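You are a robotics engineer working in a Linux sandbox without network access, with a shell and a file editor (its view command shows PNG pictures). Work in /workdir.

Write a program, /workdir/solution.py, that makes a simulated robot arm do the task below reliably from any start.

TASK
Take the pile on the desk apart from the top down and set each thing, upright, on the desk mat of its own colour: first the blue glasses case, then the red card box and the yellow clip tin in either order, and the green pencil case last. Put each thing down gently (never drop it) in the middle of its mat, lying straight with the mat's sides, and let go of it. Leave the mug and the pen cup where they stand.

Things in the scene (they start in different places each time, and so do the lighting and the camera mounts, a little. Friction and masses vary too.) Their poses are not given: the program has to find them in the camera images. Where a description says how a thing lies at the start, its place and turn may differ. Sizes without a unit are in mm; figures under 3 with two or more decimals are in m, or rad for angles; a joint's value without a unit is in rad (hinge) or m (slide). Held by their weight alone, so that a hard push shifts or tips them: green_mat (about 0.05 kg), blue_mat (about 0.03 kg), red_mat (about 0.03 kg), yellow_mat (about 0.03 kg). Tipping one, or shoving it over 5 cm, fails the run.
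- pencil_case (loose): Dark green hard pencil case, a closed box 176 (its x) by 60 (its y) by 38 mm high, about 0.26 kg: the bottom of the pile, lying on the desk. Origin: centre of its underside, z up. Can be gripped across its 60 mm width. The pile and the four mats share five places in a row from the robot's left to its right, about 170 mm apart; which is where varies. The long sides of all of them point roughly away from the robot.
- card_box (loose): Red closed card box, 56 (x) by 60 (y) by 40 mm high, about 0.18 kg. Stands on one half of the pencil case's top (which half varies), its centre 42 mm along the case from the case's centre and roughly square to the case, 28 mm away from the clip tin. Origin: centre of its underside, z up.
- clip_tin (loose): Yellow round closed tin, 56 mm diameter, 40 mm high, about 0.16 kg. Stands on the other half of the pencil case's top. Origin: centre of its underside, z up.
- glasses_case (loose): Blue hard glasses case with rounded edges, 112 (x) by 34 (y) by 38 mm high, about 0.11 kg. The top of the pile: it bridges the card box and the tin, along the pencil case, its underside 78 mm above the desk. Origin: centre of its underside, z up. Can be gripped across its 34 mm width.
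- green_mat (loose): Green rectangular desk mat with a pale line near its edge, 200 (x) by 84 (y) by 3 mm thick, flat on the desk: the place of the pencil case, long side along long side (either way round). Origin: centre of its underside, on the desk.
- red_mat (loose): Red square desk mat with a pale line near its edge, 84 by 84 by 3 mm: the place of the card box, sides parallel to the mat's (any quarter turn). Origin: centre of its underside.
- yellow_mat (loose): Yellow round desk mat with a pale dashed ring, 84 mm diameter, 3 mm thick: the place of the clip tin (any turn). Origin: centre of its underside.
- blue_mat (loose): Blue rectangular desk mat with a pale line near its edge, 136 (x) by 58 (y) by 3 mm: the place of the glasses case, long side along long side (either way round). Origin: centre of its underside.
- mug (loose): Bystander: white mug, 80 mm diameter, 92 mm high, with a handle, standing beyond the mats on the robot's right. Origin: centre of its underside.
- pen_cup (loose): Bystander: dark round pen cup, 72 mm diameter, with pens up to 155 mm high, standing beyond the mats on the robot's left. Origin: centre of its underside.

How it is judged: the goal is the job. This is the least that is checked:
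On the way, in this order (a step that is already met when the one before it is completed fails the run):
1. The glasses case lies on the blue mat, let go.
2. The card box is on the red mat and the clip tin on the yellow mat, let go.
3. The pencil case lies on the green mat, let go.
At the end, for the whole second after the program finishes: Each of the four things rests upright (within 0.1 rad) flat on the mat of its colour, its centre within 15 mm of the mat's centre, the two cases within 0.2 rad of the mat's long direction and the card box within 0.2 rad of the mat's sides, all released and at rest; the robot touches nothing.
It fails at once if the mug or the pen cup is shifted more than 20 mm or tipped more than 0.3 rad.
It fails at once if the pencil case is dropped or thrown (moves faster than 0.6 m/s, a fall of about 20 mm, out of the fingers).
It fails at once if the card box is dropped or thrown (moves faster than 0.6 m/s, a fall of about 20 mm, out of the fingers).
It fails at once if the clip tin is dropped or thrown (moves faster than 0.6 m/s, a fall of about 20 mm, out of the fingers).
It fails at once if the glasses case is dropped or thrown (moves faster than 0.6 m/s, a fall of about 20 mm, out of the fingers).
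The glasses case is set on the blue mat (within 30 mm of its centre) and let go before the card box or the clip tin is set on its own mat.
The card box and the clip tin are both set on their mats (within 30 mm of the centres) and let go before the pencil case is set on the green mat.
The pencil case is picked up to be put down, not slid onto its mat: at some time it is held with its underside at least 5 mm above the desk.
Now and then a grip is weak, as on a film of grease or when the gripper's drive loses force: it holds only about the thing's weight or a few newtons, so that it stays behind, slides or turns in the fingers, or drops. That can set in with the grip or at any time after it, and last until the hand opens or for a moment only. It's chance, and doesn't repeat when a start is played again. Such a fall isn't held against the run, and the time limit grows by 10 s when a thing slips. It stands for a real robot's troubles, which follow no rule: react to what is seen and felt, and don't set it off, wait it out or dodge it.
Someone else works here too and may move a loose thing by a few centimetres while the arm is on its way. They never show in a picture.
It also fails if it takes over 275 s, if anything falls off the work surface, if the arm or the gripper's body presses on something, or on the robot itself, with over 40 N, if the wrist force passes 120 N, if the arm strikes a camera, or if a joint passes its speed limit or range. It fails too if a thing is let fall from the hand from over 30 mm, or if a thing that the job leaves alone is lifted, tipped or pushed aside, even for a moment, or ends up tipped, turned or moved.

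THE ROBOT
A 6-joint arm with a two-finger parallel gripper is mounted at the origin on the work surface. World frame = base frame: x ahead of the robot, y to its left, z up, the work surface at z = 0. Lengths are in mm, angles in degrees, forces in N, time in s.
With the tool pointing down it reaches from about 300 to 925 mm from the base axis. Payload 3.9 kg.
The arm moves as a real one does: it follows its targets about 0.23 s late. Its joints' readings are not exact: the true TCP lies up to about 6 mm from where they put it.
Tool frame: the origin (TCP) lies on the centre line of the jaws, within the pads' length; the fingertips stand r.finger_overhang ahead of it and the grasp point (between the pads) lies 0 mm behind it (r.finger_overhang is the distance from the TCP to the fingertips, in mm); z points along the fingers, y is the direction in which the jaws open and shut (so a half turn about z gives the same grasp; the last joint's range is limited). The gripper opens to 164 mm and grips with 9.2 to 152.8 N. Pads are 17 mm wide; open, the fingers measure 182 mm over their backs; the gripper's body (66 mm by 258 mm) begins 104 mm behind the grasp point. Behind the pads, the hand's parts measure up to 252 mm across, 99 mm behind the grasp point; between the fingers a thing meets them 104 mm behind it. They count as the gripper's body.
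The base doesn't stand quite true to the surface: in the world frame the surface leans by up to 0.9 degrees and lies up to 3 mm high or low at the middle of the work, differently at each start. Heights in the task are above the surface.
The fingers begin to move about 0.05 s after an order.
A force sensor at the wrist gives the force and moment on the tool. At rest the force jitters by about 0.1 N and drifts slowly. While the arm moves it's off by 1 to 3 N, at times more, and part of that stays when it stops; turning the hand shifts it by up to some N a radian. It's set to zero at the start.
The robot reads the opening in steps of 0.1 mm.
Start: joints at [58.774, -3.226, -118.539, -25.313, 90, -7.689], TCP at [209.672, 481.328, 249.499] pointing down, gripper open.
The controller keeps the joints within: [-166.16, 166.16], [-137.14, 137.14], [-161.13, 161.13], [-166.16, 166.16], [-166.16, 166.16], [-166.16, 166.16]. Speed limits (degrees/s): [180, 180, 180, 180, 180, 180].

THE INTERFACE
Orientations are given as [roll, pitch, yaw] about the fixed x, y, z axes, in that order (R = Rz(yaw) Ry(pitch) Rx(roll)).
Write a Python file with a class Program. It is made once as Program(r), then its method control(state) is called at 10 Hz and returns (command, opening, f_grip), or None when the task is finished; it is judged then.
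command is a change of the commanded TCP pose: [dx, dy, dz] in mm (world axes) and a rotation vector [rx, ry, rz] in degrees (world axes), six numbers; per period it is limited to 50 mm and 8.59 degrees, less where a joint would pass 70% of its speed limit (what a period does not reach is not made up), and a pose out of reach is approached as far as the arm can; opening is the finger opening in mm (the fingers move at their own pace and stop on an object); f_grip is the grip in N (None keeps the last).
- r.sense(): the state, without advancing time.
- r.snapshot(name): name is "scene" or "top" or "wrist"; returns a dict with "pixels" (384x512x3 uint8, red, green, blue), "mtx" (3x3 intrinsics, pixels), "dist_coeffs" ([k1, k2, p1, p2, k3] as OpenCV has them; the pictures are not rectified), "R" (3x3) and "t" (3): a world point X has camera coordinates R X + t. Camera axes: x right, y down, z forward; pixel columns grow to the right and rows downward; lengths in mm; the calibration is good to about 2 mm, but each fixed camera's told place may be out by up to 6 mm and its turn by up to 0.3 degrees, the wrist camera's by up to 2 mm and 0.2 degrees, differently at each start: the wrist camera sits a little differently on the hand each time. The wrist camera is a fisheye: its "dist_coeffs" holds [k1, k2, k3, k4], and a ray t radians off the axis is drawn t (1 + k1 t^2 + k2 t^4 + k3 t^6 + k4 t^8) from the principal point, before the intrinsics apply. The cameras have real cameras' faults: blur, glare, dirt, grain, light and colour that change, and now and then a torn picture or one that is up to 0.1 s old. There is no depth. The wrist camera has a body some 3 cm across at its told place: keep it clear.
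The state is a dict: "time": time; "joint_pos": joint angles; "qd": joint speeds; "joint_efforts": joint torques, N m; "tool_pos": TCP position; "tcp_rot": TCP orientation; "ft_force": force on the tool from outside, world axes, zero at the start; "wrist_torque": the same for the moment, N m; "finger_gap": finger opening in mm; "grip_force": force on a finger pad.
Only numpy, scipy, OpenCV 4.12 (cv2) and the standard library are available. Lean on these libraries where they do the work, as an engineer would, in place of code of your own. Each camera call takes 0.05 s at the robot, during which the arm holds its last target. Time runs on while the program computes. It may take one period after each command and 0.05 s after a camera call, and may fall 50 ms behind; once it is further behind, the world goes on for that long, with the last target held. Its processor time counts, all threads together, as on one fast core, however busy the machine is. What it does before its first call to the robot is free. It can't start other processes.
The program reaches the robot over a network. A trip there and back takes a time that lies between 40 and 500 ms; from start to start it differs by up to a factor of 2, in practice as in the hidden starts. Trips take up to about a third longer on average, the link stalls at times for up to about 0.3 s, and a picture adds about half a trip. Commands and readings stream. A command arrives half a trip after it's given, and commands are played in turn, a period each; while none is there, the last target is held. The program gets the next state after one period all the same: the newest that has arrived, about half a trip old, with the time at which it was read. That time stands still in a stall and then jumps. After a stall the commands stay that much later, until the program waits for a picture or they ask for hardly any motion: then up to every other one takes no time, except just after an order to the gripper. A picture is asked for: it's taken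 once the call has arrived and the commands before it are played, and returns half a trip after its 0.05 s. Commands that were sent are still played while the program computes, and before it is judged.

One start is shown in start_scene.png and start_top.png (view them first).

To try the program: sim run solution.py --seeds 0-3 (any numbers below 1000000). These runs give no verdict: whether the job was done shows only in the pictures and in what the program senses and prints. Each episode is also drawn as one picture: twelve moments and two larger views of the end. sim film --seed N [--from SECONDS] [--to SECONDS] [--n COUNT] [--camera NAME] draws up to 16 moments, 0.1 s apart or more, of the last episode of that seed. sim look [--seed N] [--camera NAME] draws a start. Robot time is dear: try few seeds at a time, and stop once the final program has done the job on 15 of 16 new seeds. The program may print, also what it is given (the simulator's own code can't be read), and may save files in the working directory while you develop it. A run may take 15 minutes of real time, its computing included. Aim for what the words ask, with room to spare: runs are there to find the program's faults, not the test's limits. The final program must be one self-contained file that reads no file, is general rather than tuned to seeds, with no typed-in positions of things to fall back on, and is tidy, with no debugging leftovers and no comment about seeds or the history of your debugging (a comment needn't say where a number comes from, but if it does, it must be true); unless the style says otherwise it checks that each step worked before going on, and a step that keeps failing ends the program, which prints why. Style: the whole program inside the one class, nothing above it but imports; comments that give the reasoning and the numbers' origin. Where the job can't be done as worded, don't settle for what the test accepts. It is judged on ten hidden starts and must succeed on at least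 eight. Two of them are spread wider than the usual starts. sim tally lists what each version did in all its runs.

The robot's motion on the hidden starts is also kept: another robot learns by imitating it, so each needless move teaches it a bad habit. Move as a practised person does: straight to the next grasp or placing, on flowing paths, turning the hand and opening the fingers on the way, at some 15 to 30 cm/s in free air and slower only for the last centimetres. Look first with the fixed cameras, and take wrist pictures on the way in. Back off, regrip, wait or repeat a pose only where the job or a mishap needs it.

View /workdir/start_scene.png

View /workdir/start_top.png

```bash
cd /workdir; ls -la; sim --help; sim run --help; sim look --help; sim film --help; nproc; python3 -V; python3 -c "import cv2,scipy,numpy;print(cv2.__version__,scipy.__version__,numpy.__version__)"
```

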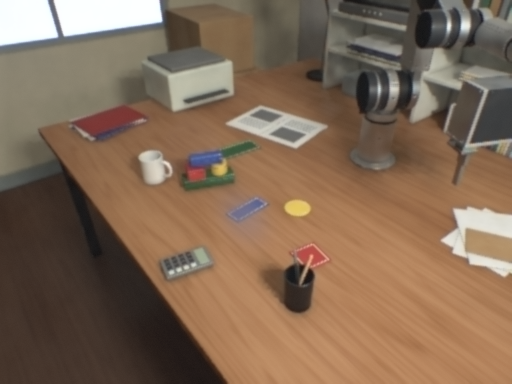

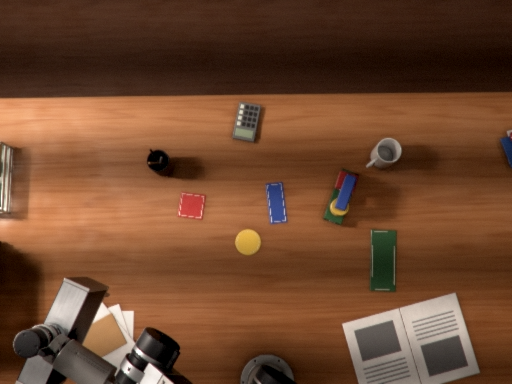

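```text
total 488
drwxr-xr-x  3 agent agent   4096 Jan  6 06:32 .
drwxr-xr-x 23 root  root    4096 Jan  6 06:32 ..
drwxr-xr-x  2 agent agent   4096 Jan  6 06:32 pics
-rw-r--r--  1 agent agent 217810 Jan  1  1970 start_scene.png
-rw-r--r--  1 agent agent 262333 Jan  1  1970 start_top.png
usage: sim [-h] {run,look,film,tally} ...

positional arguments:
  {run,look,film,tally}

options:
  -h, --help            show this help message and exit
usage: sim run [-h] [--seeds SEEDS] [--film] program

positional arguments:
  program

options:
  -h, --help     show this help message and exit
  --seeds SEEDS
  --film
usage: sim look [-h] [--seed SEED] [--camera CAMERA]

options:
  -h, --help       show this help message and exit
  --seed SEED
  --camera CAMERA
usage: sim film [-h] [--seed SEED] [--from START] [--to STOP] [--n N]
                [--camera CAMERA]

options:
  -h, --help       show this help message and exit
  --seed SEED
  --from START
  --to STOP
  --n N
  --camera CAMERA
4
Python 3.13.15
4.12.0 1.16.1 2.3.5
```

```bash
cd /workdir; mkdir -p d; cat > probe.py <<'E'
import numpy as np, pickle, time, os
class Program:
    def __init__(s,r):
        s.r=r; s.n=0
        print([a for a in dir(r) if not a.startswith('_')], r.finger_overhang)
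    def control(s,st):
        print(st)
        out={'st':st}
        for c in ('top','scene','wrist'):
            out[c]=s.r.snapshot(c); print(c,s.r.sense()['time'],{k:np.round(v,4).tolist() for k,v in out[c].items() if k!='pixels'})
        out['top2']=s.r.snapshot('top')
        pickle.dump(out,open('/workdir/d/p_%d.pkl'%(time.time()*1000),'wb'))
        return None
E
sim run probe.py --seeds 0-1; ls d pics; sim tally
```

```text
seed 0: ran (4.21 s)
  peaks (forces smoothed over 0.04 s; joint_speed as a share of its limit): {'wrist_N': 0.05, 'joint_speed': 0.0}
  printed:
    ['PlanningError', 'finger_overhang', 'sense', 'snapshot'] 11.0
    {'time': 0.0, 'joint_pos': array([  58.77263217,   -3.22274972, -118.54003801,  -25.28846815,
             90.00046185,   -7.69283606]), 'qd': array([ 0.02365415, -0.0532226 , -0.05212697, -0.05725078, -0.05882246,
           -0.0127487 ]), 'joint_efforts': array([-6.34495580e-02, -3.17203817e+01,  3.30785934e+01, -7.77320193e+00,
           -3.26188487e-02,  2.95424735e-03]), 'tool_pos': array([209.61240239, 481.20823509, 249.3679298 ]), 'tcp_rot': array([-1.79995684e+02,  2.84989355e-02,  6.64654692e+01]), 'ft_force': array([0., 0., 0.]), 'wrist_torque': array([-5.83304669e-05, -8.20728304e-04,  4.96467086e-04]), 'grip_force': 0.0, 'finger_gap': 164.04}
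    top 0.4917 {'mtx': [[487.04, 0.0, 261.4733], [0.0, 487.04, 204.7267], [0.0, 0.0, 1.0]], 'dist_coeffs': [-0.0193, 0.0, 0.0, 0.0, 0.0], 'R': [[-0.0073, -0.9999, -0.0074], [-0.9916, 0.0082, -0.1287], [0.1288, 0.0064, -0.9917]], 't': [14.2341, 578.7672, 1529.5551]}
    scene 1.225 {'mtx': [[397.76, 0.0, 260.0867], [0.0, 397.76, 195.1267], [0.0, 0.0, 1.0]], 'dist_coeffs': [0.02, 0.0, 0.0, 0.0, 0.0], 'R': [[-0.7874, 0.6163, 0.014], [0.3576, 0.4751, -0.804], [-0.5021, -0.628, -0.5945]], 't': [422.863, -156.7479, 1542.1985]}
    wrist 1.9583 {'mtx': [[212.116, 0.0, 252.668], [0.0, 212.38, 190.9], [0.0, 0.0, 1.0]], 'dist_coeffs': [-0.0184, -0.0012, -0.0013, 0.0], 'R': [[0.917, -0.3989, -0.0008], [-0.3903, -0.8977, 0.2046], [-0.0824, -0.1873, -0.9788]], 't': [21.4073, 487.2616, 582.4232]}
seed 1: ran (3.41 s)
  peaks (forces smoothed over 0.04 s; joint_speed as a share of its limit): {'wrist_N': 0.05, 'joint_speed': 0.0}
  printed:
    ['PlanningError', 'finger_overhang', 'sense', 'snapshot'] 11.0
    {'time': 0.0, 'joint_pos': array([  58.77456638,   -3.22090803, -118.54241762,  -25.29005794,
             90.00108093,   -7.68823166]), 'qd': array([-0.0182244 , -0.01766865, -0.04623385, -0.04669919,  0.08502491,
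            0.03803048]), 'joint_efforts': array([-3.37539362e-01, -3.11449330e+01,  3.32774405e+01, -7.81548853e+00,
           -4.12534737e-02,  6.88887535e-03]), 'tool_pos': array([209.58765751, 481.20742368, 249.33479352]), 'tcp_rot': array([-1.79994721e+02,  3.10243086e-02,  6.64627992e+01]), 'ft_force': array([0., 0., 0.]), 'wrist_torque': array([0.00951271, 0.00634144, 0.00358449]), 'grip_force': 0.0, 'finger_gap': 164.04}
    top 0.3667 {'mtx': [[487.04, 0.0, 261.4733], [0.0, 487.04, 204.7267], [0.0, 0.0, 1.0]], 'dist_coeffs': [-0.0193, 0.0, 0.0, 0.0, 0.0], 'R': [[-0.0201, -0.9998, -0.0035], [-0.9922, 0.0203, -0.1232], [0.1233, 0.001, -0.9924]], 't': [38.1593, 574.3119, 1553.1231]}
    scene 0.8917 {'mtx': [[397.76, 0.0, 260.0867], [0.0, 397.76, 195.1267], [0.0, 0.0, 1.0]], 'dist_coeffs': [0.02, 0.0, 0.0, 0.0, 0.0], 'R': [[-0.7743, 0.6327, 0.0156], [0.3534, 0.4528, -0.8186], [-0.5249, -0.6283, -0.5742]], 't': [412.5108, -166.0571, 1518.26]}
    wrist 1.425 {'mtx': [[212.116, 0.0, 252.668], [0.0, 212.38, 190.9], [0.0, 0.0, 1.0]], 'dist_coeffs': [-0.0184, -0.0012, -0.0013, 0.0], 'R': [[0.917, -0.3989, -0.0008], [-0.3903, -0.8977, 0.2046], [-0.0824, -0.1873, -0.9788]], 't': [21.4116, 487.2604, 582.4252]}
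2 run
d:
p_1799217204762.pkl
p_1799217205562.pkl

pics:
version 1, probe.py: 2 runs, on seeds 0-1; peak wrist force 0 N, highest fall 0 mm
The program as it stands hasn't run.
```

```bash
cd /workdir; for s in 1 2 3 4 5 6 7 8 9 10 11 12; do sim look --seed $s --camera top; done; sim look --seed 0; ls pics . ; python3 -c "
import pickle,glob,cv2,numpy as np
from scipy.spatial.transform import Rotation as Ro
fs=sorted(glob.glob('d/p_*'))
ims=[]
for f in fs:
    o=pickle.load(open(f,'rb'))
    ims.append(np.hstack([o[c]['pixels'] for c in ('top','scene','wrist')]))
    for c in ('top','scene','wrist'): print(c,-o[c]['R'].T@o[c]['t'])
    Rt=Ro.from_euler('xyz',o['st']['tcp_rot'],degrees=True).as_matrix()
    w=o['wrist'];print(Rt.T@(-w['R'].T@w['t']-o['st']['tool_pos']));print(Rt.T@w['R'].T)
cv2.imwrite('v.png',np.vstack(ims)[...,::-1])
"
```

View /workdir/v.png

```text
picture: /workdir/pics/look_1.png
picture: /workdir/pics/look_2.png
picture: /workdir/pics/look_3.png
picture: /workdir/pics/look_4.png
picture: /workdir/pics/look_5.png
picture: /workdir/pics/look_6.png
picture: /workdir/pics/look_7.png
picture: /workdir/pics/look_8.png
picture: /workdir/pics/look_9.png
picture: /workdir/pics/look_10.png
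picture: /workdir/pics/look_11.png
picture: /workdir/pics/look_12.png
picture: /workdir/pics/look_13.png
.:
d
pics
probe.py
start_scene.png
start_top.png

pics:
look_1.png
look_10.png
look_11.png
look_12.png
look_13.png
look_2.png
look_3.png
look_4.png
look_5.png
look_6.png
look_7.png
look_8.png
look_9.png
top [ 379.1574774    24.93846171 1612.17220094]
scene [1175.09970176  768.11532909  729.3785601 ]
wrist [218.51646487 555.01184254 470.43877447]
[  71.10990004  -21.3078175  -221.14055546]
[[ 4.88715122e-04 -9.78959505e-01 -2.04054033e-01]
 [ 9.99999597e-01  6.32179079e-04 -6.37883956e-04]
 [ 7.53461252e-04 -2.04053639e-01  9.78959419e-01]]
top [ 3.77059232e+02 -2.45537495e-01  1.59139534e+03]
scene [1163.41187175  782.40034867  784.90865742]
wrist [218.52116238 555.00978266 470.43762145]
[  71.11001864  -21.31801072 -221.10348406]
[[ 4.39020416e-04 -9.78950936e-01 -2.04095255e-01]
 [ 9.99999609e-01  5.86536891e-04 -6.62291700e-04]
 [ 7.68060475e-04 -2.04094884e-01  9.78950810e-01]]
```

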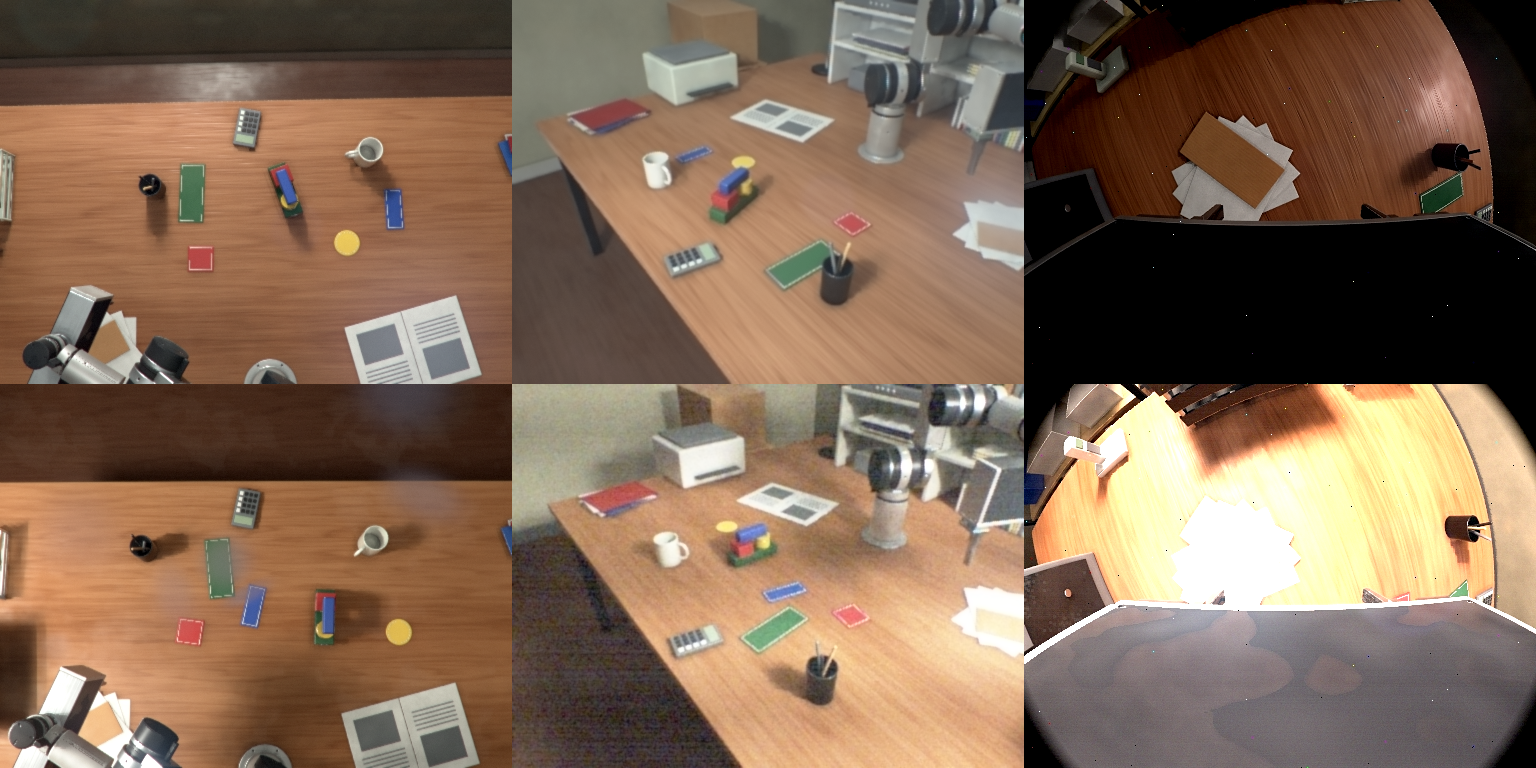

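```bash
cd /workdir; python3 -c "
import cv2,numpy as np
ims=[cv2.imread(f'pics/look_{i}.png') for i in range(1,14)]
print([i.shape for i in ims])
cv2.imwrite('v.png',np.vstack([np.hstack(ims[i:i+3]) for i in range(0,12,3)]))
"
```

View /workdir/v.png

```text
[(384, 512, 3), (384, 512, 3), (384, 512, 3), (384, 512, 3), (384, 512, 3), (384, 512, 3), (384, 512, 3), (384, 512, 3), (384, 512, 3), (384, 512, 3), (384, 512, 3), (384, 512, 3), (384, 512, 3)]
```

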